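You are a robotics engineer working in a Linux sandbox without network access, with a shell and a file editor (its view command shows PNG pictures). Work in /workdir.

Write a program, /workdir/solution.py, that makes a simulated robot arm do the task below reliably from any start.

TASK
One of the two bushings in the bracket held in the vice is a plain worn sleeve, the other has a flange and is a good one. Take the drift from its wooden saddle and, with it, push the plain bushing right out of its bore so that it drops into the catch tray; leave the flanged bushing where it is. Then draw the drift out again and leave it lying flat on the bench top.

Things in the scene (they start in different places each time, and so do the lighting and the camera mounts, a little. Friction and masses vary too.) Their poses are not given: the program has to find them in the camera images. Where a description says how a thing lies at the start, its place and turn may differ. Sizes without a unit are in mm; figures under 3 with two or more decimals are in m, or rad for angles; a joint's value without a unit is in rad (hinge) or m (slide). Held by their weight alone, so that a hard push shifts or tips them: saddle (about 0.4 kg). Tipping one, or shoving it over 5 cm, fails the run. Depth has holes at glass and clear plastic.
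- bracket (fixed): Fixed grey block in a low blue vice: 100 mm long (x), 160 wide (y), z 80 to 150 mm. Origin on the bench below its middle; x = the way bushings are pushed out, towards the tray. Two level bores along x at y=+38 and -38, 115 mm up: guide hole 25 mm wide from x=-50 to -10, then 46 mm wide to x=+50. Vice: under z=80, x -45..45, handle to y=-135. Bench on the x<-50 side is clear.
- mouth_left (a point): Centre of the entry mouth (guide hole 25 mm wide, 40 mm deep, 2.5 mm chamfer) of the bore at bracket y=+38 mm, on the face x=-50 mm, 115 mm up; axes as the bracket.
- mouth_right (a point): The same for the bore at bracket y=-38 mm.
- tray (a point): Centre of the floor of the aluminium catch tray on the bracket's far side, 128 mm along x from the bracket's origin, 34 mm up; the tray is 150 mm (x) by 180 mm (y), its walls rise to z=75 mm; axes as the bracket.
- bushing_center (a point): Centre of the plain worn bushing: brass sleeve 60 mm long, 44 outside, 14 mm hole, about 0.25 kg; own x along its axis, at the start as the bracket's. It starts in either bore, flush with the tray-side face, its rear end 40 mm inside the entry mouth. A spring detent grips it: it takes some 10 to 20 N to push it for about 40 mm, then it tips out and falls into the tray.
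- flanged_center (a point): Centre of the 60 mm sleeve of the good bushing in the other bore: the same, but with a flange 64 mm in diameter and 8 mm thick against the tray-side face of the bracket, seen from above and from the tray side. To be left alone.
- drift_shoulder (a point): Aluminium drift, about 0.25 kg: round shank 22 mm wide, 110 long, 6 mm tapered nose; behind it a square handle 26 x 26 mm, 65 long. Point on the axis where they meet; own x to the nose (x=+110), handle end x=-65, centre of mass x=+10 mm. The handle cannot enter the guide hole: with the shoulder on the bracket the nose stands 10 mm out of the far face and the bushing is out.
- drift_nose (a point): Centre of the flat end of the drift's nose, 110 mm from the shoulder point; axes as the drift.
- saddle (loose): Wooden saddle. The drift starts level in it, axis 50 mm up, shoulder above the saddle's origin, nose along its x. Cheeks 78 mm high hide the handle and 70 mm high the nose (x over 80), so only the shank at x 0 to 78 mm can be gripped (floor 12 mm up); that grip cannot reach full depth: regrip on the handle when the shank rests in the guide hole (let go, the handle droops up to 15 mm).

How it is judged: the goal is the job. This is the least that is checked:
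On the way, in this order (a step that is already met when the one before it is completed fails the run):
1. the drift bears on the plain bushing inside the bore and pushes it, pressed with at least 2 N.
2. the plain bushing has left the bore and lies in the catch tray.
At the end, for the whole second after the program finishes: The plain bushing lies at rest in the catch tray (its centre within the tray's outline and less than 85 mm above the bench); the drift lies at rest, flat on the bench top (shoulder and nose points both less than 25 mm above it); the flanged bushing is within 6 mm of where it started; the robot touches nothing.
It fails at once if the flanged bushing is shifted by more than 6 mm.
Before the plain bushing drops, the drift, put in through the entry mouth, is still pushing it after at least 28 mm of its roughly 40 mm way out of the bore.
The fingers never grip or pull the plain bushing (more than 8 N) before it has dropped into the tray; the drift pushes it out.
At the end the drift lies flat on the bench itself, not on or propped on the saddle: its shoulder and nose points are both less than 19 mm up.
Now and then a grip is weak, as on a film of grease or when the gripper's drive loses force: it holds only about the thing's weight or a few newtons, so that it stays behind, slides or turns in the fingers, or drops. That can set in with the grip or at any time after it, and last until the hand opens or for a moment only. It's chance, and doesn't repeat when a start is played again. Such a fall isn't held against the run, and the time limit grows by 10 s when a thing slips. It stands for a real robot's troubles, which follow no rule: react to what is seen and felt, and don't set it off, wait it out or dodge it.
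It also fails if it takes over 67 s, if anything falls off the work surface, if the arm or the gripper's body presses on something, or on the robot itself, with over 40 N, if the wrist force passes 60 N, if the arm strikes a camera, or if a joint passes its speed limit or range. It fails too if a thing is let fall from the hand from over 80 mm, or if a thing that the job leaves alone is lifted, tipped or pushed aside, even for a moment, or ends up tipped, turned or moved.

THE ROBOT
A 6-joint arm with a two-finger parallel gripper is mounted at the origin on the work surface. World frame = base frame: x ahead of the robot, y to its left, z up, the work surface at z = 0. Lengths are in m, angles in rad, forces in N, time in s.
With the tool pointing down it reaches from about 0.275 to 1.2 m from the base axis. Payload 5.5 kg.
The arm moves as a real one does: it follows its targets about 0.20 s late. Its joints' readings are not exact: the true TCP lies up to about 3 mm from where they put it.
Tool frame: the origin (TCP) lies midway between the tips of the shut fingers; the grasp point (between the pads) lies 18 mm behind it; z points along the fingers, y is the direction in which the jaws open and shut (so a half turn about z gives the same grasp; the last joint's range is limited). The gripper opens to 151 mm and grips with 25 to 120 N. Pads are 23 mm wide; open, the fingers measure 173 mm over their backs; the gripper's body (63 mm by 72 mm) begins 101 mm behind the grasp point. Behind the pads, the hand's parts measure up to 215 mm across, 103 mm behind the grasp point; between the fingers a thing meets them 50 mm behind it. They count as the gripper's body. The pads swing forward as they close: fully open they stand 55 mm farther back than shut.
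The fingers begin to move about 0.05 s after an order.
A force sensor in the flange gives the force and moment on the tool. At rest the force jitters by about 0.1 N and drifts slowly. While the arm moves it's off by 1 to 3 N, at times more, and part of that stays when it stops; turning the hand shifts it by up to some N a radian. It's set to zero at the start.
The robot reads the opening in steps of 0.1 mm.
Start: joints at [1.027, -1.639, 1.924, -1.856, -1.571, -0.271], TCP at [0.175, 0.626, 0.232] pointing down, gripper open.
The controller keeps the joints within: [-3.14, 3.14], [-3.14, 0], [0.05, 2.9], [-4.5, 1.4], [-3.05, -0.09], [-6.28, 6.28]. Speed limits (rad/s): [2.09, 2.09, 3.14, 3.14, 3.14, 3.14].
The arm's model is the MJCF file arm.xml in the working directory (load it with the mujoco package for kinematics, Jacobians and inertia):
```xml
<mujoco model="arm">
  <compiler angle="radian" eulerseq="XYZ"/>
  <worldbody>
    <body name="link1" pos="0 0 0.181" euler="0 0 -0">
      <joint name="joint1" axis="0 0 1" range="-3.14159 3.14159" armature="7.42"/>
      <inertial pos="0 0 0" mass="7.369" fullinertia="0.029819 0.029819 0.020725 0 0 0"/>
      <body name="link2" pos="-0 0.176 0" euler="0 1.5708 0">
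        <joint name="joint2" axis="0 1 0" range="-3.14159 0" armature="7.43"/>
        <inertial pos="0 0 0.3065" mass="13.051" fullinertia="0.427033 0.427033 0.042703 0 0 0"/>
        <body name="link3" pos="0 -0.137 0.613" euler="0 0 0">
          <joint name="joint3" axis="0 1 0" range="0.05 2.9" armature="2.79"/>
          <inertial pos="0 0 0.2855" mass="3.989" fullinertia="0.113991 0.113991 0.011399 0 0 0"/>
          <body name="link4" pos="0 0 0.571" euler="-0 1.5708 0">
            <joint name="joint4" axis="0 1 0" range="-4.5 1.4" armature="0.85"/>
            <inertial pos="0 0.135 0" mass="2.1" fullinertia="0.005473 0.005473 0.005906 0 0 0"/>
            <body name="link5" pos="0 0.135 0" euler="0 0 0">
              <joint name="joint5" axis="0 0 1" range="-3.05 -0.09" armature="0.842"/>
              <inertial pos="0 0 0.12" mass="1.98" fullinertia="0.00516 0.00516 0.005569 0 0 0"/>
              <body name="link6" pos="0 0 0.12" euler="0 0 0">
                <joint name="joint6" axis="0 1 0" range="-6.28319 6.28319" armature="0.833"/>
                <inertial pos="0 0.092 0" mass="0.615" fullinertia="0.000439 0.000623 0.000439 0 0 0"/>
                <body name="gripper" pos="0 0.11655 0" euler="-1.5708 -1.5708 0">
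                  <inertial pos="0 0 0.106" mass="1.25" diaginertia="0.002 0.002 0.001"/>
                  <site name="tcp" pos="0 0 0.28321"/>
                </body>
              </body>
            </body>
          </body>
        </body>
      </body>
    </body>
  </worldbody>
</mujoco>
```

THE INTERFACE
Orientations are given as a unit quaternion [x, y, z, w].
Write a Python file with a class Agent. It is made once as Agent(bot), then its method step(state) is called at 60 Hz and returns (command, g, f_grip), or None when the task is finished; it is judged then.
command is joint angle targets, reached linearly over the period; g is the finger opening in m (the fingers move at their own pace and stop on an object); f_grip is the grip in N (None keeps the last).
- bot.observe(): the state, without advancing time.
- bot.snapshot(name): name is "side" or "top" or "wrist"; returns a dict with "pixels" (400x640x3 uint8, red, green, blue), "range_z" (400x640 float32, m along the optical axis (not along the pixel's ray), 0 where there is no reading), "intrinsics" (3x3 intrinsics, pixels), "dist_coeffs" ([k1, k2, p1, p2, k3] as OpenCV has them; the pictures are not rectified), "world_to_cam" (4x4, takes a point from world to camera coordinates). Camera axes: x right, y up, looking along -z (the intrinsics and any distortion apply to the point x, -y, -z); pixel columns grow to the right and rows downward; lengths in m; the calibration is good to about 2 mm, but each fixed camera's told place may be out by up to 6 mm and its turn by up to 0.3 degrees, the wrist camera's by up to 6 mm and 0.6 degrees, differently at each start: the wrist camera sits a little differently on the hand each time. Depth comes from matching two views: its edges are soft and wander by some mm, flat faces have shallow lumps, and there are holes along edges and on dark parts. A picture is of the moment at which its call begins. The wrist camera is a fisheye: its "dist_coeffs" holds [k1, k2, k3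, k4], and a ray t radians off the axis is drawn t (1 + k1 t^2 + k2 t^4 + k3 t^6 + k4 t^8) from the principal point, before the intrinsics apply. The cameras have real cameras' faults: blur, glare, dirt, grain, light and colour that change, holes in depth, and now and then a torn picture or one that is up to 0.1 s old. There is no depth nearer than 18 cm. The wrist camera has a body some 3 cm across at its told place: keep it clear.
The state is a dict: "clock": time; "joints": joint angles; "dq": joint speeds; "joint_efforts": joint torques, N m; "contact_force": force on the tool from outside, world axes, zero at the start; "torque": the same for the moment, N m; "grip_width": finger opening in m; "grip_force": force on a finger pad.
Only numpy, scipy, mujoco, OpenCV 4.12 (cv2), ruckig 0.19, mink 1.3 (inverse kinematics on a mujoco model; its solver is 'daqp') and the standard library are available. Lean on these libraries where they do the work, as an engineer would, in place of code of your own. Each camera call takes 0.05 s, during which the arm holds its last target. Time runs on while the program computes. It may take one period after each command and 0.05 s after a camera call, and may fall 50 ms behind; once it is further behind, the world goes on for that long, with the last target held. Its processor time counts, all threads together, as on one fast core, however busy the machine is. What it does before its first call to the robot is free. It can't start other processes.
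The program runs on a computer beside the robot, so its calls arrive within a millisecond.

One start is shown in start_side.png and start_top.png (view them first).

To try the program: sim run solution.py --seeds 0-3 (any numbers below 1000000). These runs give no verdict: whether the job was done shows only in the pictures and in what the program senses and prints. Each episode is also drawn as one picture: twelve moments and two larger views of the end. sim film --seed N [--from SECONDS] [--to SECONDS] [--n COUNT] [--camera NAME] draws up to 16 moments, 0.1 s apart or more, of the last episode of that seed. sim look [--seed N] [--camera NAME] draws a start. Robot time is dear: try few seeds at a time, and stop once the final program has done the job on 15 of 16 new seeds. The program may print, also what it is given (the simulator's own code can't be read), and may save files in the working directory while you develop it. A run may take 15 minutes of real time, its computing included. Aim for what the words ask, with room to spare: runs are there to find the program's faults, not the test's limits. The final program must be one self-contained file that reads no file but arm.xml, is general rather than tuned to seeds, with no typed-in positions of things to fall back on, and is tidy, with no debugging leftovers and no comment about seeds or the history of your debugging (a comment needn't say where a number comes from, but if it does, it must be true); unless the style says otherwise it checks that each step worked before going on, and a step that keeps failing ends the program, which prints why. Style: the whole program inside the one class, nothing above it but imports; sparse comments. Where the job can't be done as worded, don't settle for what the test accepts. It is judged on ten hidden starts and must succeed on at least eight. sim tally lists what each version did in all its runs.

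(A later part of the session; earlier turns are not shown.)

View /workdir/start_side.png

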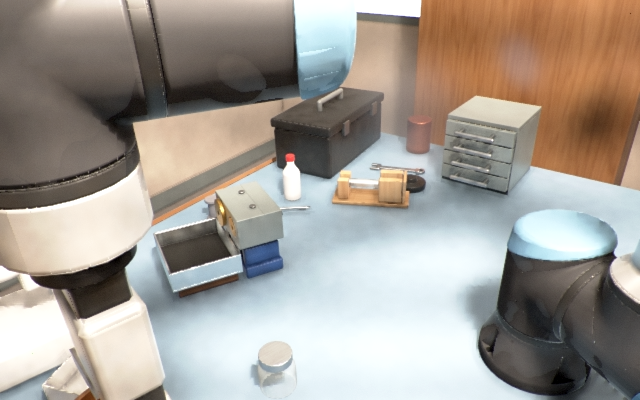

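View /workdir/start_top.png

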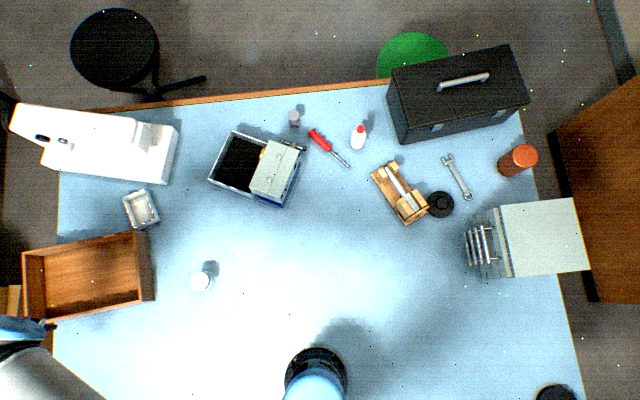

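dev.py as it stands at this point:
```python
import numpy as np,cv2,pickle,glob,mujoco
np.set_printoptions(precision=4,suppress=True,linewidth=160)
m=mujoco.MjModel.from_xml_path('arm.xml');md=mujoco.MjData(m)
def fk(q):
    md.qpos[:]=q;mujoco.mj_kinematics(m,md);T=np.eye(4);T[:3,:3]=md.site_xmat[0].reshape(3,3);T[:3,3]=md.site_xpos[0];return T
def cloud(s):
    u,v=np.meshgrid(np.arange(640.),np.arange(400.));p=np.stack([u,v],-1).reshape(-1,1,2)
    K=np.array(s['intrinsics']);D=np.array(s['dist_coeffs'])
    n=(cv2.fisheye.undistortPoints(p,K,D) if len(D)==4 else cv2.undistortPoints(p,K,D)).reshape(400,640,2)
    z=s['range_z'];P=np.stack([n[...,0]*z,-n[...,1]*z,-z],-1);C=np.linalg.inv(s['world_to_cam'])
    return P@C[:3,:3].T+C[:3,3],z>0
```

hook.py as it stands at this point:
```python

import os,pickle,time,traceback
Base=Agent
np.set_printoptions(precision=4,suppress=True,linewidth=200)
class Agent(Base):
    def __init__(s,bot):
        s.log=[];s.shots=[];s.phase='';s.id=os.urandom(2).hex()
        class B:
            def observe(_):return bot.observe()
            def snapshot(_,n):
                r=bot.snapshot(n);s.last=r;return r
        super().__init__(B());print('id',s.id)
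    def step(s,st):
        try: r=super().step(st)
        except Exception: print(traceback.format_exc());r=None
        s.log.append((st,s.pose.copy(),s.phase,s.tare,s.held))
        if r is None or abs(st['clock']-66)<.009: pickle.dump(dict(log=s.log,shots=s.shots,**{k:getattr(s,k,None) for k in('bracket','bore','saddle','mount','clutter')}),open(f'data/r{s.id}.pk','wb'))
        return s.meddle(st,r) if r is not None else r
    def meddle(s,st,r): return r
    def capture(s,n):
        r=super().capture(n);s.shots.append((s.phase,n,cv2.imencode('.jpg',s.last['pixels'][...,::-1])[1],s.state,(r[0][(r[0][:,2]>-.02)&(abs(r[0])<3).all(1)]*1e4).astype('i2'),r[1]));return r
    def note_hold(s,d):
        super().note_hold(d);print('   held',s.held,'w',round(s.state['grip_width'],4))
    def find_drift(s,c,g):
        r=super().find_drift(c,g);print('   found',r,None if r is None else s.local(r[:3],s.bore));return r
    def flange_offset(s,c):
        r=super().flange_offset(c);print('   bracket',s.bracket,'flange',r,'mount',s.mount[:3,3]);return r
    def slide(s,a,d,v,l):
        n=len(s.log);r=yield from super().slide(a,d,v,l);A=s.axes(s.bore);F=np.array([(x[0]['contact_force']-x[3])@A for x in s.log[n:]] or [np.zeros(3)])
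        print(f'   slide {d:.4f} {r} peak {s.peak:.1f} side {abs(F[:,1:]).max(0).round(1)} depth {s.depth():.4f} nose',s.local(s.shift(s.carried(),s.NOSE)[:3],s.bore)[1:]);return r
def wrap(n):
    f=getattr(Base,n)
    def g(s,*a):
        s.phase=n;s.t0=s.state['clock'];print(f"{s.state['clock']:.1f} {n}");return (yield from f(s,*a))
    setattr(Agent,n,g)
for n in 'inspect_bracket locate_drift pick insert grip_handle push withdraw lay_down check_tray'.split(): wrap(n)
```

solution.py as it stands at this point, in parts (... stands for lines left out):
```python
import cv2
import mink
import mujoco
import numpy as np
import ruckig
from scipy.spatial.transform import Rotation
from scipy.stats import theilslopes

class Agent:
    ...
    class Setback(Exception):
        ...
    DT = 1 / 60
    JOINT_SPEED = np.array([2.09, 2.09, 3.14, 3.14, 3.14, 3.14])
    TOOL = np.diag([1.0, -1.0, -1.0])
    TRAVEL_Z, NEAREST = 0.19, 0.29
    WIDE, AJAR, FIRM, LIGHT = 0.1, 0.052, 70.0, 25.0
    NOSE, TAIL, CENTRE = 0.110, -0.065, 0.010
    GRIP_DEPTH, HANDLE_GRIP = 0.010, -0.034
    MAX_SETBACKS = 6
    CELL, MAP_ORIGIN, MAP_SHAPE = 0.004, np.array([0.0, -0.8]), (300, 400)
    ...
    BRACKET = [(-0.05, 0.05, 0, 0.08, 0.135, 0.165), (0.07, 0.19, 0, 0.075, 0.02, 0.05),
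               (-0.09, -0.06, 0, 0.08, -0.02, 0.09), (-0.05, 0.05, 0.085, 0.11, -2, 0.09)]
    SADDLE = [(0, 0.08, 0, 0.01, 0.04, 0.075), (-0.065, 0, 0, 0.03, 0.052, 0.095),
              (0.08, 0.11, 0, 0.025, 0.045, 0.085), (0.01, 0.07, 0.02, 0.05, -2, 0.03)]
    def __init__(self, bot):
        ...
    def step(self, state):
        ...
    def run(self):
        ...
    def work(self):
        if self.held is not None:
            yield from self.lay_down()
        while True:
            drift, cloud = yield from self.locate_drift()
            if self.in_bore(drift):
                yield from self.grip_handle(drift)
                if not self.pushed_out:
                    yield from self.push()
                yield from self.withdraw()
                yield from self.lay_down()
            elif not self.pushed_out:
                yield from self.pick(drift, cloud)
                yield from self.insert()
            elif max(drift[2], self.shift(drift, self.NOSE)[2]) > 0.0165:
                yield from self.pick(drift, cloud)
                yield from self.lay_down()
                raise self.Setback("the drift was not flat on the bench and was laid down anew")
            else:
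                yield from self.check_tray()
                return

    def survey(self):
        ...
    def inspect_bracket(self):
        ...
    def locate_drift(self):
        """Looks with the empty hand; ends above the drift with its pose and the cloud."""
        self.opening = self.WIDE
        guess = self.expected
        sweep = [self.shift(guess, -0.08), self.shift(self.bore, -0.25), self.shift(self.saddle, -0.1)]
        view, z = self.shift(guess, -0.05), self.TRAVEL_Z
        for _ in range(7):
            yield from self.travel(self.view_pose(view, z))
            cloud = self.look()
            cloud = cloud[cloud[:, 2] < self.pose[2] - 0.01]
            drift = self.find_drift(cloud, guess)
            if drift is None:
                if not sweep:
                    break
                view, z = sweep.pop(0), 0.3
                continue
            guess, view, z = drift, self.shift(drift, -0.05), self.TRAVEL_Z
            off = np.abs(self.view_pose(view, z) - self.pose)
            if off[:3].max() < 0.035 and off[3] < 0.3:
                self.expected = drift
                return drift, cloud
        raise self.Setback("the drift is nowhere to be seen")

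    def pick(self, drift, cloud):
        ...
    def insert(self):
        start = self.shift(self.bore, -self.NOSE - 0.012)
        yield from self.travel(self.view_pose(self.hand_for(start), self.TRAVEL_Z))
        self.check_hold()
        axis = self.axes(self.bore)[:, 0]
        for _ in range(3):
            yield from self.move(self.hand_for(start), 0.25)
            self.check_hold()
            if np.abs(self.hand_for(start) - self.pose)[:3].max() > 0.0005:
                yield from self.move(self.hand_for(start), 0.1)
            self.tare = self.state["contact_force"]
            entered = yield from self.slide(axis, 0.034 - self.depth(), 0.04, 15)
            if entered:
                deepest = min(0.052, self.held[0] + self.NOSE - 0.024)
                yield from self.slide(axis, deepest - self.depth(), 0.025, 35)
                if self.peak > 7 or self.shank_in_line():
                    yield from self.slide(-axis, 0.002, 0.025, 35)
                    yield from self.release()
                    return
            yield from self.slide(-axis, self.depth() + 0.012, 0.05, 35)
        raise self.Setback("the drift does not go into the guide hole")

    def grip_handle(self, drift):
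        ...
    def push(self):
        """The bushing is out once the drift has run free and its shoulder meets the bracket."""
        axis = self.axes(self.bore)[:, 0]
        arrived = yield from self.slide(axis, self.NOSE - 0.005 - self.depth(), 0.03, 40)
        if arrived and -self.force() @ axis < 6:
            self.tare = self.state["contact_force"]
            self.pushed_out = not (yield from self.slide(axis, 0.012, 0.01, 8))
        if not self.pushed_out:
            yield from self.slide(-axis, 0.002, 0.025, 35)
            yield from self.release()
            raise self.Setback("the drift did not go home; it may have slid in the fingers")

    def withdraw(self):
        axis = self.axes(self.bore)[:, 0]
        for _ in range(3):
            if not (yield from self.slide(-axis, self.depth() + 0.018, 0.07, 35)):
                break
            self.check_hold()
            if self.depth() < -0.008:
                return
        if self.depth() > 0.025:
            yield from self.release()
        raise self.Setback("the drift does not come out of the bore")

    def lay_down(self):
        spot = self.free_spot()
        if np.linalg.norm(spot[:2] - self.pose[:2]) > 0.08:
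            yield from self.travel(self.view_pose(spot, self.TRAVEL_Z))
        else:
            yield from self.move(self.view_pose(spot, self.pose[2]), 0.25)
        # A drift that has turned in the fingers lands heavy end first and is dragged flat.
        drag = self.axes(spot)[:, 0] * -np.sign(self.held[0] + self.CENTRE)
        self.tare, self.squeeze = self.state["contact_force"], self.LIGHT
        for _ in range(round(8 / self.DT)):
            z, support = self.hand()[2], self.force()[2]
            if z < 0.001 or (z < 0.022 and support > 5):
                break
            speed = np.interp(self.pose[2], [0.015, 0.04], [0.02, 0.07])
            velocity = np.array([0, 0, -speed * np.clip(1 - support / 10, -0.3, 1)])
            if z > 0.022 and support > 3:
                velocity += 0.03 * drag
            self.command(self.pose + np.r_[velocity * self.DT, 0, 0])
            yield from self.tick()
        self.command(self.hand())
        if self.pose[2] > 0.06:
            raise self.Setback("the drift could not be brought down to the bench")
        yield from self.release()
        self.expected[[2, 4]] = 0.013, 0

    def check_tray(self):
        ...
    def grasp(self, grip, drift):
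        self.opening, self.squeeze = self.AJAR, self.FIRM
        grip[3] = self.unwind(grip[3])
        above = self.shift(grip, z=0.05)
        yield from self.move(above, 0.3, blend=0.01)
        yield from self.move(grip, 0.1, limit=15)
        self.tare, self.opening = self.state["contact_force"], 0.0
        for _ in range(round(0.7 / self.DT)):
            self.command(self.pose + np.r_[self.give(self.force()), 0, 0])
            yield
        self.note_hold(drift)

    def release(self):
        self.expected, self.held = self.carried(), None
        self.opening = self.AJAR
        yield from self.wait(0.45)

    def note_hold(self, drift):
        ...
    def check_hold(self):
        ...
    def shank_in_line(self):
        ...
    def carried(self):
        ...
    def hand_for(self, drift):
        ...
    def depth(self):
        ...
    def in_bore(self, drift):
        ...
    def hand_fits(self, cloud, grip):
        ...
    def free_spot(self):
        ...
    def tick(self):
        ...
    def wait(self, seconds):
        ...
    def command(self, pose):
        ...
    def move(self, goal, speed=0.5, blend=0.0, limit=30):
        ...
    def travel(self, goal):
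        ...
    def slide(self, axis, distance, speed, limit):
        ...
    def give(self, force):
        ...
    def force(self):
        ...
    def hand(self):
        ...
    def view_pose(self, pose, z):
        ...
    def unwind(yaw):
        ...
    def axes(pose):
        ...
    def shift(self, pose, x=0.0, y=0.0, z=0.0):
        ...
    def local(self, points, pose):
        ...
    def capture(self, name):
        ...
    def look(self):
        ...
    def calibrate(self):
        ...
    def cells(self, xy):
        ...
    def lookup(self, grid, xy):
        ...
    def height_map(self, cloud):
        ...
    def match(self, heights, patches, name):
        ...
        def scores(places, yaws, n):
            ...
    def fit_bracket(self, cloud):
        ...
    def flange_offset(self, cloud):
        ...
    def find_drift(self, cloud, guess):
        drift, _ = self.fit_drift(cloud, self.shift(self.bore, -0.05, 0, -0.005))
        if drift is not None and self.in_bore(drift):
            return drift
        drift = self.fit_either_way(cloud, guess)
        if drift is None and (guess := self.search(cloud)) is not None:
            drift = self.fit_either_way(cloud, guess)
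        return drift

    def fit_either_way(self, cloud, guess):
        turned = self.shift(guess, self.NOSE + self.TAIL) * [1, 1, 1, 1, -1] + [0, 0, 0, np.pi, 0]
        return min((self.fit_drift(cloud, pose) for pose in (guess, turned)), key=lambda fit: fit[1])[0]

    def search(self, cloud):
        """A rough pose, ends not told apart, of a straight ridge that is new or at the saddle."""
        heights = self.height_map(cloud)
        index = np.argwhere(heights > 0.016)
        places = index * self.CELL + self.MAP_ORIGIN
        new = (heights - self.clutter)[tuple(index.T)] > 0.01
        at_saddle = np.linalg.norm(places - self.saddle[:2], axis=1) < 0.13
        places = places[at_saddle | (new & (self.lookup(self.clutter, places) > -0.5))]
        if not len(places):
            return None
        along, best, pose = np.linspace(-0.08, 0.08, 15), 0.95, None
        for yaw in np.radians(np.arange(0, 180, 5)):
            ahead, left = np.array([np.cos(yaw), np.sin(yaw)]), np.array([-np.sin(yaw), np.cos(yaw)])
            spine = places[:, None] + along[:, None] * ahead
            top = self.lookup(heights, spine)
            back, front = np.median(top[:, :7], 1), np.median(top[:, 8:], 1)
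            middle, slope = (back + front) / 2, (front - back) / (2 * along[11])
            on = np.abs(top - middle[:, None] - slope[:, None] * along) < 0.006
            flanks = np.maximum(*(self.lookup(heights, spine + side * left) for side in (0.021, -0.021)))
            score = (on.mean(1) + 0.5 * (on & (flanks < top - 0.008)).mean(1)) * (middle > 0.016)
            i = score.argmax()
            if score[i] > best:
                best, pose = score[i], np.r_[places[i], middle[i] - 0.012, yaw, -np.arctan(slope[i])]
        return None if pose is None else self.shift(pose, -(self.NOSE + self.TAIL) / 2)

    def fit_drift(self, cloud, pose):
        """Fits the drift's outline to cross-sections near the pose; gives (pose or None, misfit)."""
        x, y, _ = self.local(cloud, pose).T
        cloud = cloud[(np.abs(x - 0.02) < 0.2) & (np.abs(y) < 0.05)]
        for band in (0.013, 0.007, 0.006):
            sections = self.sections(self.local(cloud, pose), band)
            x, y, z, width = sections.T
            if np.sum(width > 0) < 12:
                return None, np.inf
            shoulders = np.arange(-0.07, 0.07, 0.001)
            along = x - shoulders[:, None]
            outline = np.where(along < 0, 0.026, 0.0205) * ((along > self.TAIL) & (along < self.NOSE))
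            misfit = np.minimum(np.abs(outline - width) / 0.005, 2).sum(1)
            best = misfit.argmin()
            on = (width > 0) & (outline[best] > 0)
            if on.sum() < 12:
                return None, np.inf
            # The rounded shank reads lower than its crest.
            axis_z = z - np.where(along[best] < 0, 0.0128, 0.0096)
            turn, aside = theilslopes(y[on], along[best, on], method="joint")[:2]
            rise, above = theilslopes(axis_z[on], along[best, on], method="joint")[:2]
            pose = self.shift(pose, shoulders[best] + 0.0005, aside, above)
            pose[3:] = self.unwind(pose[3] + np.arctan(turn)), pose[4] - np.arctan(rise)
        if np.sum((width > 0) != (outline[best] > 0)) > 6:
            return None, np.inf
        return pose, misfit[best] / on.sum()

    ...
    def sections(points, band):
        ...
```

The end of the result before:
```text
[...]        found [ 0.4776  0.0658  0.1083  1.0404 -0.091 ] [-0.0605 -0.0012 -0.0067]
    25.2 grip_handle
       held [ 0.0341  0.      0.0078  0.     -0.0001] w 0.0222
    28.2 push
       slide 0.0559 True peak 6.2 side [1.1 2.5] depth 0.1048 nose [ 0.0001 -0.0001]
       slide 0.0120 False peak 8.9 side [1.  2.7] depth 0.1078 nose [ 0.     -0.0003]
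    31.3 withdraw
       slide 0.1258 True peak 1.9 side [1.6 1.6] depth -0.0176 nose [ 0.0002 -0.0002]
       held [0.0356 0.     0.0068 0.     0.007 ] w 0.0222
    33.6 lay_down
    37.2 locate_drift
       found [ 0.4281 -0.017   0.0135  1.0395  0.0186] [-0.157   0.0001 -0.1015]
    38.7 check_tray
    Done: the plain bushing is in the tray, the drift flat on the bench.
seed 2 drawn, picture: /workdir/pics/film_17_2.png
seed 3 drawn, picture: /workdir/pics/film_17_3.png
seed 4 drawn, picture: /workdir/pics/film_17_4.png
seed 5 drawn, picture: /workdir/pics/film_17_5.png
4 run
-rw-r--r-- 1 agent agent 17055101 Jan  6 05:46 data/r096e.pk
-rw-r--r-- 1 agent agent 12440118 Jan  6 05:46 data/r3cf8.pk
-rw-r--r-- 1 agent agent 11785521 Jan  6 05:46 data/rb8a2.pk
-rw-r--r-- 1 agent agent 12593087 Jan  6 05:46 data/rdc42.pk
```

```bash
cd /workdir; cat > off.py <<'E'
from dev import *
from solution import Agent
def load(i):
    d=pickle.load(open(f'data/r{i}.pk','rb'));a=Agent(None)
    for k in('bracket','bore','saddle','mount','clutter'):setattr(a,k,d[k])
    return d,a
def cl(a,s):
    c=s[5];fix=c@a.mount@np.linalg.inv(c);a.state=s[3];return s[4]/1e4@fix[:3,:3].T+fix[:3,3]
def draw(a,P,pose,z0=0,z1=.12):
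    L=a.local(P,np.r_[pose[:4],0]);im=np.zeros((400,300,3),'u1');col=cv2.applyColorMap(np.clip((P[:,2]-z0)/(z1-z0)*255,0,255).astype('u1'),cv2.COLORMAP_TURBO)[:,0]
    o=np.argsort(P[:,2]);u=(150-L[o,1]*1200).astype(int);v=(230-L[o,0]*1200).astype(int);k=(u>=0)&(u<299)&(v>=0)&(v<399)
    for du in(0,1):
        for dv in (0,1): im[v[k]+dv,u[k]+du]=col[o][k]
    im[230,::4]=255;im[::4,150]=255;return im
E
cat > c.py <<'E'
from off import *
d,a=load('3cf8')
for ph in('insert','push','lay_down'):
  print(ph)
  for st,p,h,t,held in [l for l in d['log'] if l[2]==ph][::7]:
    a.state=st;a.held=held
    if held is not None and (ph!='insert' or a.depth()>.025):print(f"{st['clock']:.2f} d {a.depth():.4f} z {a.hand()[2]:.4f}",((st['contact_force']-t)@a.axes(a.bore)).round(1),round(st['grip_force']))
d,a=load('096e');o=[]
print([ (round(l[0]['clock'],2),round(l[0]['grip_force'],1),l[0]['grip_width']) for l in d['log'] if 6<l[0]['clock']<7.3][::4])
for s in d['shots']:
    if s[0]=='locate_drift' and s[3]['clock']<14:
        P=cl(a,s);P=P[P[:,2]<a.hand()[2]-.01];g=a.search(P);print(g,a.saddle,None if g is None else a.fit_either_way(P,g));o.append(draw(a,P,a.saddle))
cv2.imwrite('m.png',np.hstack(o))
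E
python c.py
```

View /workdir/m.png

```text
insert
12.47 d 0.0251 z 0.1053 [-0.4 -0.  -0.2] 72
12.59 d 0.0296 z 0.1053 [-0.2 -0.1 -0.6] 72
12.71 d 0.0324 z 0.1054 [ 0.1 -0.2  0.3] 72
12.82 d 0.0334 z 0.1053 [0.  0.1 0.1] 72
12.94 d 0.0338 z 0.1053 [-0.3  0.1  0.1] 72
13.06 d 0.0341 z 0.1053 [-0.3 -0.1 -0.2] 72
13.18 d 0.0357 z 0.1053 [-0.3 -0.  -0.1] 72
13.29 d 0.0382 z 0.1053 [0.5 0.2 0.1] 72
13.41 d 0.0405 z 0.1052 [-6.4  0.   0.1] 72
13.53 d 0.0434 z 0.1052 [-6.   0.   0.5] 72
13.64 d 0.0462 z 0.1051 [-5.8 -0.3  0.5] 72
13.76 d 0.0491 z 0.1052 [-6.  -0.2  0.2] 72
13.88 d 0.0507 z 0.1052 [-5.8  0.1  0.3] 72
13.99 d 0.0514 z 0.1051 [-5.9  0.1  0.5] 72
14.11 d 0.0516 z 0.1052 [-5.8 -0.1  0.4] 72
14.22 d 0.0514 z 0.1052 [-1.4 -0.1 -0. ] 72
14.34 d 0.0508 z 0.1053 [ 0.5  0.2 -0.8] 72
14.46 d 0.0504 z 0.1053 [ 0.5  0.2 -0.2] 72
14.57 d 0.0502 z 0.1053 [ 0.2 -0.1 -0.2] 72
push
19.52 d 0.0491 z 0.1072 [ 0.8 -1.4 -1.8] 72
19.64 d 0.0493 z 0.1072 [-0.6 -1.2 -2. ] 72
19.76 d 0.0512 z 0.1072 [-0.4 -1.4 -1.2] 72
19.88 d 0.0537 z 0.1072 [-6.7 -0.6 -0.5] 72
19.99 d 0.0570 z 0.1072 [-7.  -1.  -0.7] 72
20.11 d 0.0604 z 0.1072 [-6.9 -0.6 -0.6] 72
20.23 d 0.0639 z 0.1072 [-6.2 -0.7 -0.7] 72
20.34 d 0.0674 z 0.1072 [-7.4 -1.2 -0.3] 72
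20.46 d 0.0709 z 0.1072 [-6.7 -0.4  0.2] 72
20.57 d 0.0744 z 0.1071 [-6.8 -0.5 -0.9] 72
20.69 d 0.0779 z 0.1072 [-6.2 -0.5 -0.9] 72
20.81 d 0.0817 z 0.1072 [-0.4 -0.4 -2.1] 72
20.93 d 0.0852 z 0.1072 [-0.8 -0.4 -1.5] 72
21.04 d 0.0888 z 0.1072 [ 0.3 -0.2 -1.7] 72
21.16 d 0.0923 z 0.1072 [-0.5 -0.2 -2.2] 72
21.27 d 0.0958 z 0.1072 [ 0.1  0.7 -1.6] 72
21.39 d 0.0993 z 0.1072 [-0.5 -0.1 -1.8] 72
21.51 d 0.1025 z 0.1072 [ 0.  -0.2 -1.6] 72
21.62 d 0.1041 z 0.1072 [-0.2  0.  -1.4] 72
21.74 d 0.1046 z 0.1072 [-0.5 -0.2 -1.3] 72
21.86 d 0.1048 z 0.1072 [-0.1 -0.3  0.4] 72
21.98 d 0.1052 z 0.1072 [-0.4 -0.6  0.4] 72
22.09 d 0.1060 z 0.1072 [-0.4 -0.9  0.1] 72
22.21 d 0.1071 z 0.1072 [ 0.1 -0.3  0.4] 72
22.32 d 0.1082 z 0.1072 [-0.2 -0.3  0.6] 72
22.44 d 0.1087 z 0.1071 [-13.2  -0.3   3.8] 73
22.56 d 0.1086 z 0.1071 [-8.3 -0.7  1.9] 72
lay_down
24.89 d -0.0161 z 0.1070 [ 0.5 -0.7 -1.7] 72
25.16 d -0.0164 z 0.1070 [ 0.8 -0.4 -1.7] 72
25.27 d -0.0187 z 0.1070 [ 1.7 -0.2 -1.9] 72
25.39 d -0.0273 z 0.1070 [ 1.1  0.  -2. ] 72
25.51 d -0.0371 z 0.1071 [-0.5 -0.  -1.1] 72
25.62 d -0.0420 z 0.1071 [ 0.3  0.1 -1.6] 72
25.74 d -0.0437 z 0.1070 [ 0.6 -0.1 -1.3] 72
25.86 d -0.0442 z 0.1070 [ 0.2 -0.5 -0.2] 72
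25.98 d -0.0444 z 0.1056 [-0.3 -0.6  0.7] 72
26.09 d -0.0444 z 0.1005 [-0.3 -0.3  2.2] 65
26.21 d -0.0445 z 0.0937 [-0.2  0.   0. ] 45
26.32 d -0.0445 z 0.0863 [-0.2  0.6  0.6] 45
26.44 d -0.0445 z 0.0785 [ 0.2 -0.5  0.5] 45
26.56 d -0.0445 z 0.0706 [-0.3 -0.3  0.1] 45
26.68 d -0.0445 z 0.0626 [ 0.4 -0.4  0.2] 45
26.79 d -0.0445 z 0.0546 [-0.3 -0.3  1.1] 45
26.91 d -0.0445 z 0.0467 [-0.1 -0.1 -0. ] 45
27.02 d -0.0445 z 0.0390 [-0.2 -0.2 -0.8] 45
27.14 d -0.0445 z 0.0322 [ 0.2  0.  -0.6] 45
27.26 d -0.0445 z 0.0266 [0.2 0.4 0.1] 45
27.38 d -0.0445 z 0.0220 [-0.3  0.5 -0.4] 45
27.49 d -0.0445 z 0.0185 [-0.3 -0.5  2.2] 46
[(6.01, 0.0, 0.051948), (6.08, 0.0, 0.051948), (6.14, 0.0, 0.051948), (6.21, 0.0, 0.045621), (6.28, 0.0, 0.035076), (6.34, 0.3, 0.02442), (6.41, 71.5, 0.016317), (6.47, 72.1, 0.016317), (6.54, 71.6, 0.016317), (6.61, 71.4, 0.016317), (6.67, 71.3, 0.016317), (6.74, 71.2, 0.016317), (6.81, 56.2, 0.017538), (6.88, 56.3, 0.017538), (6.94, 55.2, 0.017649), (7.01, 54.7, 0.017649), (7.08, 52.6, 0.017649), (7.14, 47.4, 0.017649), (7.21, 0.0, 0.011988), (7.28, 0.0, 0.000333)]
[ 0.6888  0.1725  0.0622  1.0472 -0.0039] [ 0.5448 -0.2826  0.      0.1342  0.    ] None
[ 0.6968  0.1845  0.0623  1.0472 -0.004 ] [ 0.5448 -0.2826  0.      0.1342  0.    ] None
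[0.6875 0.3048 0.0616 2.618  0.0164] [ 0.5448 -0.2826  0.      0.1342  0.    ] None
[ 0.5376 -0.28    0.056   0.      0.1006] [ 0.5448 -0.2826  0.      0.1342  0.    ] [ 0.5382 -0.2905  0.0507  0.1725  0.0049]
[0.6928 0.1765 0.0631 1.0472 0.0178] [ 0.5448 -0.2826  0.      0.1342  0.    ] None
```

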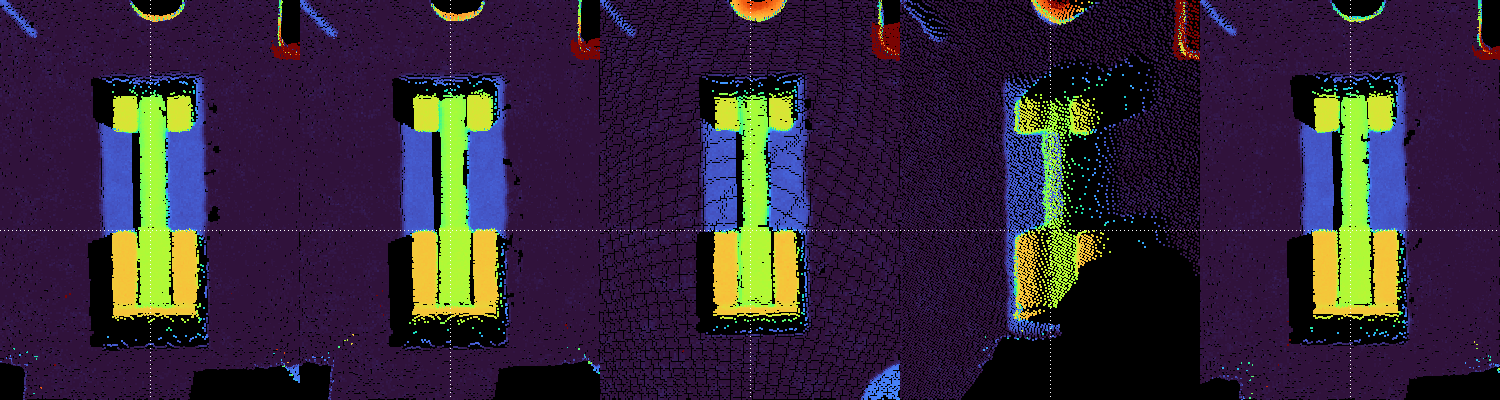

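```bash
cd /workdir; cat > c.py <<'E'
from off import *
for i in('3cf8','b8a2','dc42','096e'):
  d,a=load(i);print(i)
  L=[l for l in d['log'] if l[2]=='lay_down'];n=max(k for k,l in enumerate(L) if l[4] is not None)
  for st,p,h,t,held in L[n-14:n+14:2]:
    a.state=st;print(f"{st['clock']:.2f} z {a.hand()[2]:.4f} cmd {p[2]:.4f}",((st['contact_force']-t)@a.axes(a.bore)).round(1),st['torque'].round(2),round(st['grip_force']),held is None)
  F=np.array([np.linalg.norm(l[0]['contact_force']) for l in d['log']]);print([(round(d['log'][k][0]['clock'],1),d['log'][k][2],round(F[k])) for k in np.flatnonzero(F>13)[::5]])
E
python c.py
```

```text
3cf8
27.32 z 0.0238 cmd 0.0173 [-0.1  0.   0. ] [-0.1   0.05 -0.  ] 45 False
27.36 z 0.0226 cmd 0.0165 [ 0.5  0.3 -0.6] [-0.11  0.06 -0.02] 45 False
27.39 z 0.0214 cmd 0.0157 [-0.2  0.2 -0.4] [-0.12  0.07 -0.02] 45 False
27.43 z 0.0204 cmd 0.0150 [-0.4  0.2 -0. ] [-0.11  0.05 -0.02] 45 False
27.46 z 0.0193 cmd 0.0144 [-0.7 -0.1  0.8] [-0.05  0.05 -0.01] 45 False
27.49 z 0.0185 cmd 0.0139 [-0.3 -0.5  2.2] [0.04 0.06 0.01] 46 False
27.52 z 0.0176 cmd 0.0134 [-1.1 -0.1  3.5] [0.12 0.07 0.04] 46 False
27.56 z 0.0169 cmd 0.0130 [-1.7  0.1  4.5] [0.19 0.07 0.05] 46 False
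27.59 z 0.0162 cmd 0.0165 [-1.6  0.4  5.7] [0.26 0.05 0.05] 46 True
27.62 z 0.0156 cmd 0.0165 [-1.4 -0.1  5.8] [ 0.25 -0.    0.06] 46 True
27.66 z 0.0153 cmd 0.0165 [-0.2 -0.   2.5] [-0.02  0.04 -0.  ] 0 True
27.69 z 0.0153 cmd 0.0165 [0.1 0.  3.1] [ 0.01  0.01 -0.  ] 0 True
27.73 z 0.0155 cmd 0.0165 [ 0.  -0.   3.4] [-0.   -0.01 -0.  ] 0 True
27.76 z 0.0157 cmd 0.0165 [0.3 0.  3.4] [-0.   -0.01 -0.01] 0 True
[(6.6, 'pick', 23), (22.5, 'push', 14)]
b8a2
27.43 z 0.0173 cmd 0.0129 [ 0.1  0.1 -0.6] [-0.13  0.02 -0.01] 63 False
27.47 z 0.0165 cmd 0.0123 [ 0.4 -0.3 -0.4] [-0.14  0.03 -0.  ] 63 False
27.50 z 0.0157 cmd 0.0116 [ 0.4 -0.  -0.6] [-0.14  0.04  0.01] 63 False
27.53 z 0.0150 cmd 0.0109 [-0.2  0.1  0.9] [-0.04  0.05  0.01] 63 False
27.57 z 0.0143 cmd 0.0104 [-0.2 -0.   1.3] [0.02 0.08 0.02] 63 False
27.60 z 0.0137 cmd 0.0098 [-0.4 -0.3  2.5] [0.09 0.1  0.04] 63 False
27.63 z 0.0130 cmd 0.0094 [-0.7 -0.2  3.5] [0.15 0.12 0.05] 63 False
27.67 z 0.0124 cmd 0.0090 [-1.1  0.2  4.9] [0.21 0.15 0.07] 64 False
27.70 z 0.0118 cmd 0.0121 [-1.5  0.1  5.7] [0.28 0.16 0.07] 64 True
27.73 z 0.0113 cmd 0.0121 [-1.3 -0.2  6.1] [0.28 0.1  0.08] 64 True
27.77 z 0.0111 cmd 0.0121 [ 0.1 -0.4  1.5] [ 0.04 -0.05 -0.  ] 2 True
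27.80 z 0.0111 cmd 0.0121 [0.2 0.  2.8] [-0.01  0.01  0.01] 0 True
27.83 z 0.0112 cmd 0.0121 [-0.  -0.3  2.6] [-0.01 -0.   -0.  ] 0 True
27.87 z 0.0114 cmd 0.0121 [-0.2 -0.2  3. ] [-0.02 -0.01  0.  ] 0 True
[(6.6, 'pick', 25)]
dc42
26.77 z 0.0118 cmd 0.0079 [-0.1 -0.1 -0.2] [-0.06  0.06  0.01] 72 False
26.80 z 0.0111 cmd 0.0072 [-0.2  0.1  0.4] [-0.06  0.05  0.  ] 72 False
26.83 z 0.0104 cmd 0.0065 [-0.2  0.3  0. ] [-0.07  0.07  0.01] 72 False
26.87 z 0.0097 cmd 0.0059 [-0.1  0.5 -0. ] [-0.06  0.05 -0.01] 72 False
26.90 z 0.0091 cmd 0.0052 [-0.4  0.7  0.5] [-0.06  0.05 -0.  ] 72 False
26.93 z 0.0084 cmd 0.0046 [-0.4  0.6  0.3] [-0.07  0.05 -0.01] 72 False
26.97 z 0.0078 cmd 0.0039 [-0.2  0.3 -0. ] [-0.06  0.06 -0.02] 72 False
27.00 z 0.0071 cmd 0.0033 [0.  0.1 0.2] [-0.07  0.07 -0.01] 72 False
27.03 z 0.0066 cmd 0.0068 [-1.2  6.1 23.5] [0.82 1.79 0.02] 75 True
27.07 z 0.0065 cmd 0.0068 [-0.9  6.2 28.4] [1.01 1.87 0.03] 76 True
27.10 z 0.0063 cmd 0.0068 [-0.2  0.5  1.2] [-0.01 -0.07  0.  ] 10 True
27.13 z 0.0060 cmd 0.0068 [0.  0.8 1.9] [0.07 0.05 0.  ] 0 True
27.17 z 0.0060 cmd 0.0068 [-0.   0.5  2.4] [ 0.04  0.02 -0.01] 0 True
27.20 z 0.0061 cmd 0.0068 [-0.3  0.1  2.5] [ 0.02  0.01 -0.02] 0 True
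[(6.3, 'pick', 24), (27.1, 'lay_down', 27)]
096e
36.47 z 0.0109 cmd 0.0071 [-0.  -0.3  0.4] [-0.09 -0.01 -0.  ] 72 False
36.50 z 0.0102 cmd 0.0064 [-0.4 -0.6  0.5] [-0.11 -0.    0.  ] 72 False
36.53 z 0.0096 cmd 0.0058 [-0.4 -0.2  0.6] [-0.11 -0.01  0.02] 72 False
36.57 z 0.0089 cmd 0.0052 [-0.2 -0.   0.4] [-0.1  -0.    0.01] 72 False
36.60 z 0.0083 cmd 0.0046 [-0.5 -0.3  0.6] [-0.11 -0.01  0.02] 72 False
36.63 z 0.0077 cmd 0.0039 [-0.4 -0.1  0.1] [-0.09 -0.    0.01] 72 False
36.67 z 0.0070 cmd 0.0033 [-0.1 -0.4  0.2] [-0.09  0.    0.  ] 72 False
36.70 z 0.0064 cmd 0.0027 [-1.3  0.3  3.5] [-0.29  0.33  0.02] 72 False
36.73 z 0.0060 cmd 0.0061 [-0.2  4.6 26.8] [1.07 1.71 0.04] 75 True
36.77 z 0.0060 cmd 0.0061 [-0.4  6.1 33.4] [1.43 2.31 0.07] 76 True
36.80 z 0.0058 cmd 0.0061 [-0.9 -0.6  1.2] [-0.1  -0.11  0.01] 3 True
36.83 z 0.0054 cmd 0.0061 [-0.3  0.3  1.8] [0.02 0.03 0.01] 0 True
36.87 z 0.0054 cmd 0.0061 [-0.1  0.3  2.3] [-0. -0. -0.] 0 True
36.90 z 0.0055 cmd 0.0061 [-0.6  0.3  2.1] [-0.01 -0.02  0.01] 0 True
[(6.4, 'pick', 24), (36.7, 'lay_down', 27)]
```

```bash
cd /workdir; python - <<'E'
s=open('solution.py').read()
def rep(a,b):
    global s
    assert s.count(a)==1,a
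    s=s.replace(a,b)
rep("""        if self.held is not None:
            yield from self.lay_down()
        while True:""","""        if self.held is not None:
            resting = self.in_bore(self.carried()) and self.depth() > 0.025
            yield from self.release() if resting else self.lay_down()
        while True:""")
rep("""        self.opening = self.WIDE
        guess""","""        self.opening = self.AJAR
        guess""")
rep("""            if entered:
                deepest""","""            if entered:
                rubbing = self.peak
                deepest""")
rep("self.peak > 7 or","self.peak > rubbing + 3.5 or")
rep("""        if self.depth() > 0.025:
            yield from self.release()
        raise""","""        raise""")
rep("""            yield from self.slide(-axis, 0.002, 0.025, 35)
            yield from self.release()
            raise self.Setback("the drift did not go home""","""            yield from self.slide(-axis, 0.002, 0.025, 35)
            raise self.Setback("the drift did not go home""")
rep("""        self.tare, self.squeeze = self.state["contact_force"], self.LIGHT
""","""        self.tare = self.state["contact_force"]
""")
rep("""            if z < 0.001 or (z < 0.022 and support > 5):
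                break
            speed = np.interp(self.pose[2], [0.015, 0.04], [0.02, 0.07])
""","""            if z < 0.001 or (z < 0.018 and support > 5):
                break
            speed = np.interp(self.pose[2] + self.held[2] - 0.013, [0.001, 0.025], [0.008, 0.08])
""")
rep("""            if z > 0.022 and support > 3:
                velocity += 0.03 * drag
""","""            if z > 0.018 and support > 4:
                self.squeeze = self.LIGHT
                velocity += 0.03 * drag
""")
rep("""        above = self.shift(grip, z=0.05)
        yield from self.move(above, 0.3, blend=0.01)
        yield from self.move(grip, 0.1, limit=15)
        self.tare, self.opening = self.state["contact_force"], 0.0
        for _ in range(round(0.7 / self.DT)):
            self.command(self.pose + np.r_[self.give(self.force()), 0, 0])
            yield
        self.note_hold(drift)
""","""        yield from self.move(np.r_[grip[:2], self.pose[2], grip[3:]], 0.3, blend=0.02)
        yield from self.move(self.shift(grip, z=0.04), 0.3, blend=0.01)
        yield from self.move(grip, 0.1, limit=15)
        self.tare = self.state["contact_force"]
        for _ in range(2):
            self.opening = 0.0
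            for _ in range(round(0.6 / self.DT)):
                self.command(self.pose + np.r_[self.give(self.force()), 0, 0])
                yield
            if self.state["grip_force"] > self.FIRM / 2 and 0.01 < self.state["grip_width"] < 0.034:
                self.note_hold(drift)
                return
            self.opening = self.AJAR
            yield from self.move(grip, 0.1)
        raise self.Setback("the fingers get no firm hold of the drift")
""")
rep("""        drift = self.fit_either_way(cloud, guess)
        if drift is None and (guess := self.search(cloud)) is not None:
            drift = self.fit_either_way(cloud, guess)
        return drift
""","""        for pose in itertools.chain([guess, self.shift(self.saddle, z=0.05)], self.search(cloud)):
            drift = self.fit_either_way(cloud, pose)
            if drift is not None:
                return drift
        return None
""")
rep("import cv2\n","import itertools\n\nimport cv2\n")
a=s.index("    def search(");b=s.index("    def fit_drift(")
s=s[:a]+'''    def search(self, cloud):
        """Rough poses, ends not told apart, of straight ridges that are new or at the saddle."""
        heights = self.height_map(cloud)
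        core = cv2.erode(heights, np.ones((3, 3), np.uint8))
        places = np.argwhere(core > 0.015) * self.CELL + self.MAP_ORIGIN
        before = self.lookup(self.clutter, places)
        new = (before > -0.02) & (before < 0.035) & (self.lookup(core, places) > before + 0.008)
        places = places[new | (np.linalg.norm(places - self.saddle[:2], axis=1) < 0.11)]
        if not len(places):
            return
        along, ridges = np.linspace(-0.08, 0.08, 15), []
        for yaw in np.radians(np.arange(0, 180, 5)):
            ahead, left = np.array([np.cos(yaw), np.sin(yaw)]), np.array([-np.sin(yaw), np.cos(yaw)])
            spine = places[:, None] + along[:, None] * ahead
            top = self.lookup(core, spine)
            back, front = np.median(top[:, :7], 1), np.median(top[:, 8:], 1)
            middle, slope = (back + front) / 2, (front - back) / (2 * along[11])
            on = (np.abs(top - middle[:, None] - slope[:, None] * along) < 0.006) & (top > 0.015)
            flanks = np.maximum(*(self.lookup(heights, spine + side * left) for side in (0.021, -0.021)))
            score = on.mean(1) + 0.5 * (on & (flanks < top - 0.008)).mean(1)
            ridges.append(np.c_[places, middle - 0.01, np.full(len(places), yaw), -np.arctan(slope), score])
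        ridges = np.vstack(ridges)
        for _ in range(4):
            *pose, score = ridges[ridges[:, 5].argmax()]
            if score < 0.8:
                return
            yield self.shift(np.array(pose), -(self.NOSE + self.TAIL) / 2)
            ridges[np.linalg.norm(ridges[:, :2] - pose[:2], axis=1) < 0.025, 5] = 0

'''+s[b:]
open('solution.py','w').write(s)
E
cat > inj.py <<'E'
import sys
# phase, delay, duration, opening
ph,t0,dur,w=sys.argv[2],*map(float,sys.argv[3:6])
open(sys.argv[1],'w').write(open('solution.py').read()+open('hook.py').read()+f'''
def meddle(s,st,r):
    if not hasattr(s,'inj') and s.phase=={ph!r} and st['clock']>s.t0+{t0}: s.inj=st['clock'];print('INJECT',s.inj)
    if hasattr(s,'inj'):
        if r[1]>0: s.inj=-99
        if st['clock']<s.inj+{dur}: return r[0],({w} if st['clock']<s.inj+{dur} and not getattr(s,'gone',0) else 0),r[2]
    return r
Agent.meddle=meddle
''')
E
cat > c.py <<'E'
from off import *
import time
d,a=load('096e')
for s in d['shots']:
    if s[0]=='locate_drift':
        P=cl(a,s);P=P[P[:,2]<a.hand()[2]-.01];t=time.process_time();G=list(a.search(P));print(s[3]['clock'],time.process_time()-t)
        for g in G: print('  ',g,a.fit_either_way(P,g))
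E
python c.py
python inj.py i1.py insert 0.7 0.4 0.03; python inj.py i2.py withdraw 1.0 3 0.0258;  python inj.py i3.py push 0.5 5 0.0258; python inj.py i4.py insert 0.2 4 0.0216
for k in 1 2 3 4; do sim run i$k.py --seeds 1$k > o$k.txt & done; wait; cat o[1-4].txt
```

```text
4.2583 0.11235054999999994
   [ 0.5376 -0.286   0.0519  0.0873  0.0501] [ 0.545  -0.2853  0.05    0.1501  0.0001]
   [ 0.5656 -0.282   0.0514  0.0873  0.0455] [ 0.5452 -0.2851  0.05    0.149   0.0001]
   [ 0.5096 -0.29    0.052   0.0873  0.0495] [ 0.5478 -0.2847  0.05    0.1485 -0.    ]
8.5083 0.12500516000000017
   [ 0.5376 -0.286   0.0521  0.0873  0.0388] [ 0.547  -0.285   0.05    0.133   0.0001]
   [ 0.5619 -0.2799  0.0515  0.1745  0.0602] [ 0.5459 -0.2852  0.05    0.1347 -0.0003]
   [ 0.5055 -0.28    0.0504  0.      0.0089] [ 0.5451 -0.2853  0.05    0.1352 -0.    ]
9.8167 0.14217074000000007
   [ 0.5415 -0.28    0.0506  0.      0.0347] [ 0.545  -0.2862  0.0501  0.136  -0.0002]
   [ 0.5735 -0.28    0.0497  0.      0.0356] [ 0.544  -0.2864  0.0502  0.1397  0.0007]
   [ 0.5136 -0.286   0.0505  0.0873  0.0055] [ 0.5442 -0.2862  0.0502  0.1362  0.0009]
11.5417 0.22423630000000028
   [ 0.5416 -0.284   0.052   0.      0.0681] [ 0.5395 -0.2905  0.0507  0.1695  0.0039]
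   [ 0.1091  0.0491  0.2273  1.0472 -0.2506] [ 0.1378  0.1138  0.2456 -2.079   0.1906]
   [ 0.5698 -0.2839  0.0504  0.1745  0.014 ] [ 0.538  -0.2906  0.0506  0.1733  0.004 ]
   [ 0.121   0.073   0.2334  1.0472 -0.2253] [ 0.1351  0.115   0.2445 -2.0422  0.1721]
13.3167 0.1291236300000005
   [ 0.5335 -0.28    0.0518  0.      0.048 ] [ 0.548  -0.2853  0.0501  0.129  -0.0004]
   [ 0.5616 -0.282   0.0521  0.0873  0.0334] [ 0.5482 -0.2852  0.0501  0.1295 -0.0006]
   [ 0.5099 -0.2959  0.0522  0.1745  0.0327] [ 0.547  -0.2852  0.0501  0.1283  0.0003]
   [ 0.5866 -0.2777  0.0459  0.2618  0.1726] [ 0.5469 -0.2853  0.05    0.1279  0.0001]
25.2167 0.11130235999999982
   [ 0.4688  0.0405  0.1073  1.0472 -0.0223] [ 0.4787  0.0677  0.1084  1.0394 -0.0915]
   [ 0.1243  0.1269  0.1393  1.2217 -0.0156] None
   [0.1303 0.1546 0.1337 1.309  0.1681] None
38.7167 0.1283996200000006
   [ 0.4248 -0.0154  0.0151  1.0472  0.0743] [ 0.4281 -0.0169  0.0135  1.0394  0.0185]
   [ 0.4168 -0.0395  0.0156  1.0472  0.0454] [ 0.4277 -0.0176  0.0135  1.0414  0.0187]
   [0.4408 0.0045 0.0139 1.0472 0.0372] [ 0.4282 -0.0166  0.0134  1.0411  0.018 ]
   [ 0.1271  0.0656  0.132   0.9599 -0.04  ] None
seed 11: ran (46.17 s, 0.57 s of it while the program computed)
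  peaks (forces smoothed over 0.04 s; joint_speed as a share of its limit): {'wrist_N': 17.31, 'joint_speed': 0.58}
  printed:
    id 9831
    0.1 inspect_bracket
       bracket [0.5812 0.1846 0.     0.9078 0.    ] flange -0.038 mount [-0.0005  0.0018  0.0054]
    2.4 locate_drift
       found [ 0.5721 -0.3059  0.0503  0.5744 -0.0004] [-0.3422 -0.3328 -0.0647]
    4.3 pick
       held [-0.0202  0.      0.0091  0.      0.0004] w 0.0163
    8.7 insert
    INJECT 9.4
    10.0 s: the drift has slipped out of the fingers
    10.0 locate_drift
       found [ 0.5104 -0.0748  0.0137  0.7962  0.0192] [-0.198  -0.1419 -0.1013]
       found [ 0.5108 -0.0745  0.0135  0.7849  0.0178] [-0.1976 -0.142  -0.1015]
    12.6 pick
    16.9 s: the fingers get no firm hold of the drift
    16.9 locate_drift
       found [ 0.5117 -0.0761  0.0135  0.7839  0.0176] [-0.1983 -0.1436 -0.1015]
    18.7 pick
       held [-0.0182  0.      0.0091  0.      0.0004] w 0.0163
    22.2 insert
       held [-0.0167  0.      0.0099  0.      0.0038] w 0.0162
       held [-0.0182  0.      0.0097  0.      0.0018] w 0.0162
       slide 0.0462 True peak 1.4 side [1.1 0.8] depth 0.0339 nose [ 0.0002 -0.0002]
       slide 0.0181 True peak 5.6 side [1.  2.3] depth 0.0517 nose [ 0.0002 -0.0004]
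       slide 0.0020 True peak 0.1 side [1. 2.] depth 0.0502 nose [ 0.0002 -0.0002]
    28.9 locate_drift
       found [ 0.4844  0.12    0.1087  0.9206 -0.0915] [-0.0605 -0.0015 -0.0063]
    30.4 grip_handle
       held [ 0.034   0.      0.0078  0.     -0.    ] w 0.0221
    33.3 push
       slide 0.0559 True peak 6.0 side [1.1 2.1] depth 0.1048 nose [ 0.     -0.0001]
       slide 0.0120 False peak 9.2 side [2.  7.9] depth 0.1071 nose [-0.0001 -0.0002]
    36.2 withdraw
       slide 0.1251 True peak 2.3 side [1.2 3.7] depth -0.0177 nose [ 0.0002 -0.0003]
       held [0.0365 0.     0.0073 0.     0.0001] w 0.0221
    38.6 lay_down
    41.8 locate_drift
       found [0.4175 0.0383 0.0138 0.9017 0.0184] [-0.1661  0.001  -0.1012]
    43.3 check_tray
    Done: the plain bushing is in the tray, the drift flat on the bench.
seed 11 drawn, picture: /workdir/pics/film_19_11.png
1 run
seed 12: ran (32.29 s, 0.33 s of it while the program computed)
  peaks (forces smoothed over 0.04 s; joint_speed as a share of its limit): {'wrist_N': 16.7, 'joint_speed': 0.59}
  printed:
    id d3e5
    0.1 inspect_bracket
       bracket [0.5472 0.1166 0.     0.9844 0.    ] flange 0.038 mount [-0.0002 -0.0026 -0.0055]
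    2.5 locate_drift
       found [ 0.5317 -0.3118  0.0494  0.6644 -0.0008] [-0.3154 -0.1861 -0.0656]
    4.4 pick
       held [-0.0221  0.      0.0091  0.      0.0001] w 0.0164
    7.6 insert
       held [-0.0205  0.      0.0084  0.      0.0003] w 0.0163
       held [-0.022   0.      0.0087  0.      0.0012] w 0.0163
       slide 0.0461 True peak 0.6 side [1.  0.8] depth 0.0339 nose [ 0.0002 -0.0002]
       slide 0.0181 True peak 5.5 side [0.8 0.7] depth 0.0517 nose [ 0.0002 -0.0004]
       slide 0.0020 True peak 0.7 side [0.9 0.8] depth 0.0502 nose [ 0.0002 -0.0002]
    14.7 locate_drift
       found [ 0.5219  0.0043  0.1077  1.0123 -0.0876] [-0.0575 -0.003  -0.0073]
    16.1 grip_handle
       held [ 0.034   0.      0.0077  0.     -0.    ] w 0.0222
    19.1 push
       slide 0.0530 True peak 6.2 side [1.  2.6] depth 0.1048 nose [ 0.0002 -0.0002]
       slide 0.0120 False peak 9.3 side [0.8 2. ] depth 0.1097 nose [ 0.0001 -0.0004]
    22.2 withdraw
    INJECT 23.25
       slide 0.1277 True peak 1.9 side [1.1 3.9] depth -0.0175 nose [ 0.0001 -0.0001]
    24.6 s: the drift has turned in the fingers
    24.6 lay_down
    27.9 locate_drift
       found [ 0.4391 -0.0835  0.0131  0.976   0.018 ] [-0.1765  0.0173 -0.1019]
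    29.4 check_tray
    Done: the plain bushing is in the tray, the drift flat on the bench.
seed 12 drawn, picture: /workdir/pics/film_18_12.png
1 run
seed 13: ran (56.32 s, 0.37 s of it while the program computed)
  peaks (forces smoothed over 0.04 s; joint_speed as a share of its limit): {'wrist_N': 17.22, 'joint_speed': 0.58}
  printed:
    id 63db
    0.1 inspect_bracket
       bracket [0.6236 0.1507 0.     1.0397 0.    ] flange 0.038 mount [-0.0022  0.     -0.0037]
    2.5 locate_drift
       found [ 0.5216 -0.2442  0.0497  0.7509 -0.0008] [-0.3422 -0.074  -0.0653]
    4.2 pick
       held [-0.0201  0.      0.0091  0.      0.0002] w 0.0164
    7.5 insert
       held [-0.0186  0.      0.0085  0.     -0.0004] w 0.0163
       held [-0.0201  0.      0.0087  0.      0.0012] w 0.0163
       slide 0.0461 True peak 0.9 side [0.8 1.2] depth 0.0339 nose [ 0.0002 -0.0002]
       slide 0.0181 True peak 6.6 side [0.8 1.1] depth 0.0516 nose [ 0.0002 -0.0004]
       slide 0.0020 True peak 0.3 side [0.5 0.7] depth 0.0502 nose [ 0.0002 -0.0002]
    14.4 locate_drift
       found [ 0.6003  0.0362  0.1077  1.0348 -0.091 ] [-0.0605  0.0001 -0.0073]
    15.8 grip_handle
       held [ 0.034   0.      0.0078  0.     -0.    ] w 0.0222
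    18.8 push
    INJECT 19.2833
       slide 0.0560 True peak 6.7 side [1.1 3. ] depth 0.1048 nose [ 0.0001 -0.0002]
       slide 0.0120 True peak 7.4 side [1.  1.7] depth 0.1163 nose [ 0.0002 -0.0005]
       slide 0.0020 True peak 0.6 side [0.7 1.3] depth 0.1150 nose [ 0.0001 -0.0002]
    24.0 s: the drift did not go home; it may have slid in the fingers
    24.5 locate_drift
       found [ 0.627   0.0831  0.113   1.0323 -0.0073] [-0.0065  0.0009 -0.002 ]
    25.7 grip_handle
       held [0.0338 0.     0.0075 0.     0.0003] w 0.0222
    28.3 push
       slide 0.0016 True peak 2.8 side [3.5 2.9] depth 0.1048 nose [ 0.0001 -0.0002]
       slide 0.0120 True peak 0.4 side [1.  1.7] depth 0.1168 nose [ 0.0001 -0.0002]
       slide 0.0020 True peak 2.8 side [0.7 1.4] depth 0.1151 nose [ 0.0001 -0.0001]
    30.9 s: the drift did not go home; it may have slid in the fingers
    31.4 locate_drift
       found [ 0.6287  0.0821  0.113   1.034  -0.0076] [-0.0065 -0.0012 -0.002 ]
    32.6 grip_handle
    36.1 s: the fingers get no firm hold of the drift
    36.1 locate_drift
       found [ 0.627   0.0831  0.1128  1.0341 -0.0075] [-0.0065  0.0008 -0.0022]
    37.4 grip_handle
       held [0.0339 0.     0.0075 0.     0.0003] w 0.0226
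    40.0 push
       slide 0.0016 True peak 6.2 side [0.9 2.5] depth 0.1045 nose [ 0.0002 -0.0004]
       slide 0.0020 True peak 0.4 side [0.8 2.7] depth 0.1031 nose [ 0.0002 -0.0002]
    41.0 s: the drift did not go home; it may have slid in the fingers
    41.4 locate_drift
       found [ 0.627   0.0831  0.113   1.0317 -0.0098] [-0.0065  0.0008 -0.002 ]
    42.6 grip_handle
       held [0.0339 0.     0.0075 0.     0.0003] w 0.0223
    45.2 push
       slide 0.0016 True peak 0.7 side [0.4 2.3] depth 0.1049 nose [ 0.0002 -0.0002]
       slide 0.0120 False peak 8.9 side [0.8 2. ] depth 0.1049 nose [ 0.0001 -0.0005]
    46.2 withdraw
       slide 0.1229 True peak 2.3 side [1.1 0.9] depth -0.0176 nose [ 0.0002 -0.0002]
       held [0.0384 0.     0.0066 0.     0.0026] w 0.0223
    48.5 lay_down
    51.9 locate_drift
       found [ 0.553  -0.0493  0.0132  1.0443  0.0173] [-0.1582 -0.0024 -0.1018]
    53.4 check_tray
    Done: the plain bushing is in the tray, the drift flat on the bench.
seed 13 drawn, picture: /workdir/pics/film_20_13.png
1 run
seed 14: ran (37.88 s, 0.32 s of it while the program computed)
  peaks (forces smoothed over 0.04 s; joint_speed as a share of its limit): {'wrist_N': 46.68, 'joint_speed': 0.58}
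  printed:
    id bffc
    0.1 inspect_bracket
       bracket [0.6171 0.09   0.     1.055  0.    ] flange 0.038 mount [-0.0021  0.0011 -0.0005]
    2.6 locate_drift
       found [ 0.4611 -0.4167  0.0499  0.3333  0.0001] [-0.4678 -0.0762 -0.0651]
    4.5 pick
       held [-0.0201  0.      0.0091  0.      0.0003] w 0.0164
    7.8 insert
    INJECT 8.0583
       held [-0.0186  0.      0.0096  0.     -0.0088] w 0.0216
       held [-0.0171  0.      0.0097  0.     -0.0076] w 0.0216
       slide 0.0460 True peak 1.3 side [1.2 1.3] depth 0.0338 nose [ 0.0002 -0.0002]
       slide 0.0182 True peak 6.2 side [0.9 1.5] depth 0.0517 nose [ 0.0002 -0.0003]
       slide 0.0020 True peak 0.5 side [1. 1.] depth 0.0502 nose [ 0.0002 -0.0002]
    15.1 locate_drift
       found [ 0.5907 -0.0393  0.1063  1.0723 -0.095 ] [-0.0755 -0.0028 -0.0087]
    16.5 grip_handle
       held [ 0.034   0.      0.0077  0.     -0.    ] w 0.0222
    19.5 push
       slide 0.0709 False peak 40.2 side [2.5 9. ] depth 0.0939 nose [-0.0002 -0.0007]
       slide 0.0020 True peak 0.6 side [1.4 2. ] depth 0.0925 nose [ 0.     -0.0001]
    22.5 s: the drift did not go home; it may have slid in the fingers
    23.0 locate_drift
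       found [ 0.6254  0.0238  0.1132  1.0617 -0.0054] [-0.0035 -0.0019 -0.0018]
    24.2 grip_handle
       held [0.0339 0.     0.0075 0.     0.0002] w 0.0223
    26.9 push
       slide -0.0014 True peak 0.7 side [1.7 3. ] depth 0.1064 nose [ 0.     -0.0001]
       slide 0.0120 False peak 8.1 side [0.7 2.5] depth 0.1077 nose [-0.0001 -0.0003]
    27.9 withdraw
       slide 0.1257 True peak 1.4 side [2.4 1.3] depth -0.0175 nose [ 0.0003 -0.0003]
       held [0.0354 0.     0.0067 0.     0.0024] w 0.0223
    30.3 lay_down
    33.4 locate_drift
       found [ 0.5474 -0.0947  0.013   1.0487  0.0162] [-0.1451  0.0076 -0.102 ]
    35.0 check_tray
    Done: the plain bushing is in the tray, the drift flat on the bench.
seed 14 drawn, picture: /workdir/pics/film_21_14.png
1 run
```

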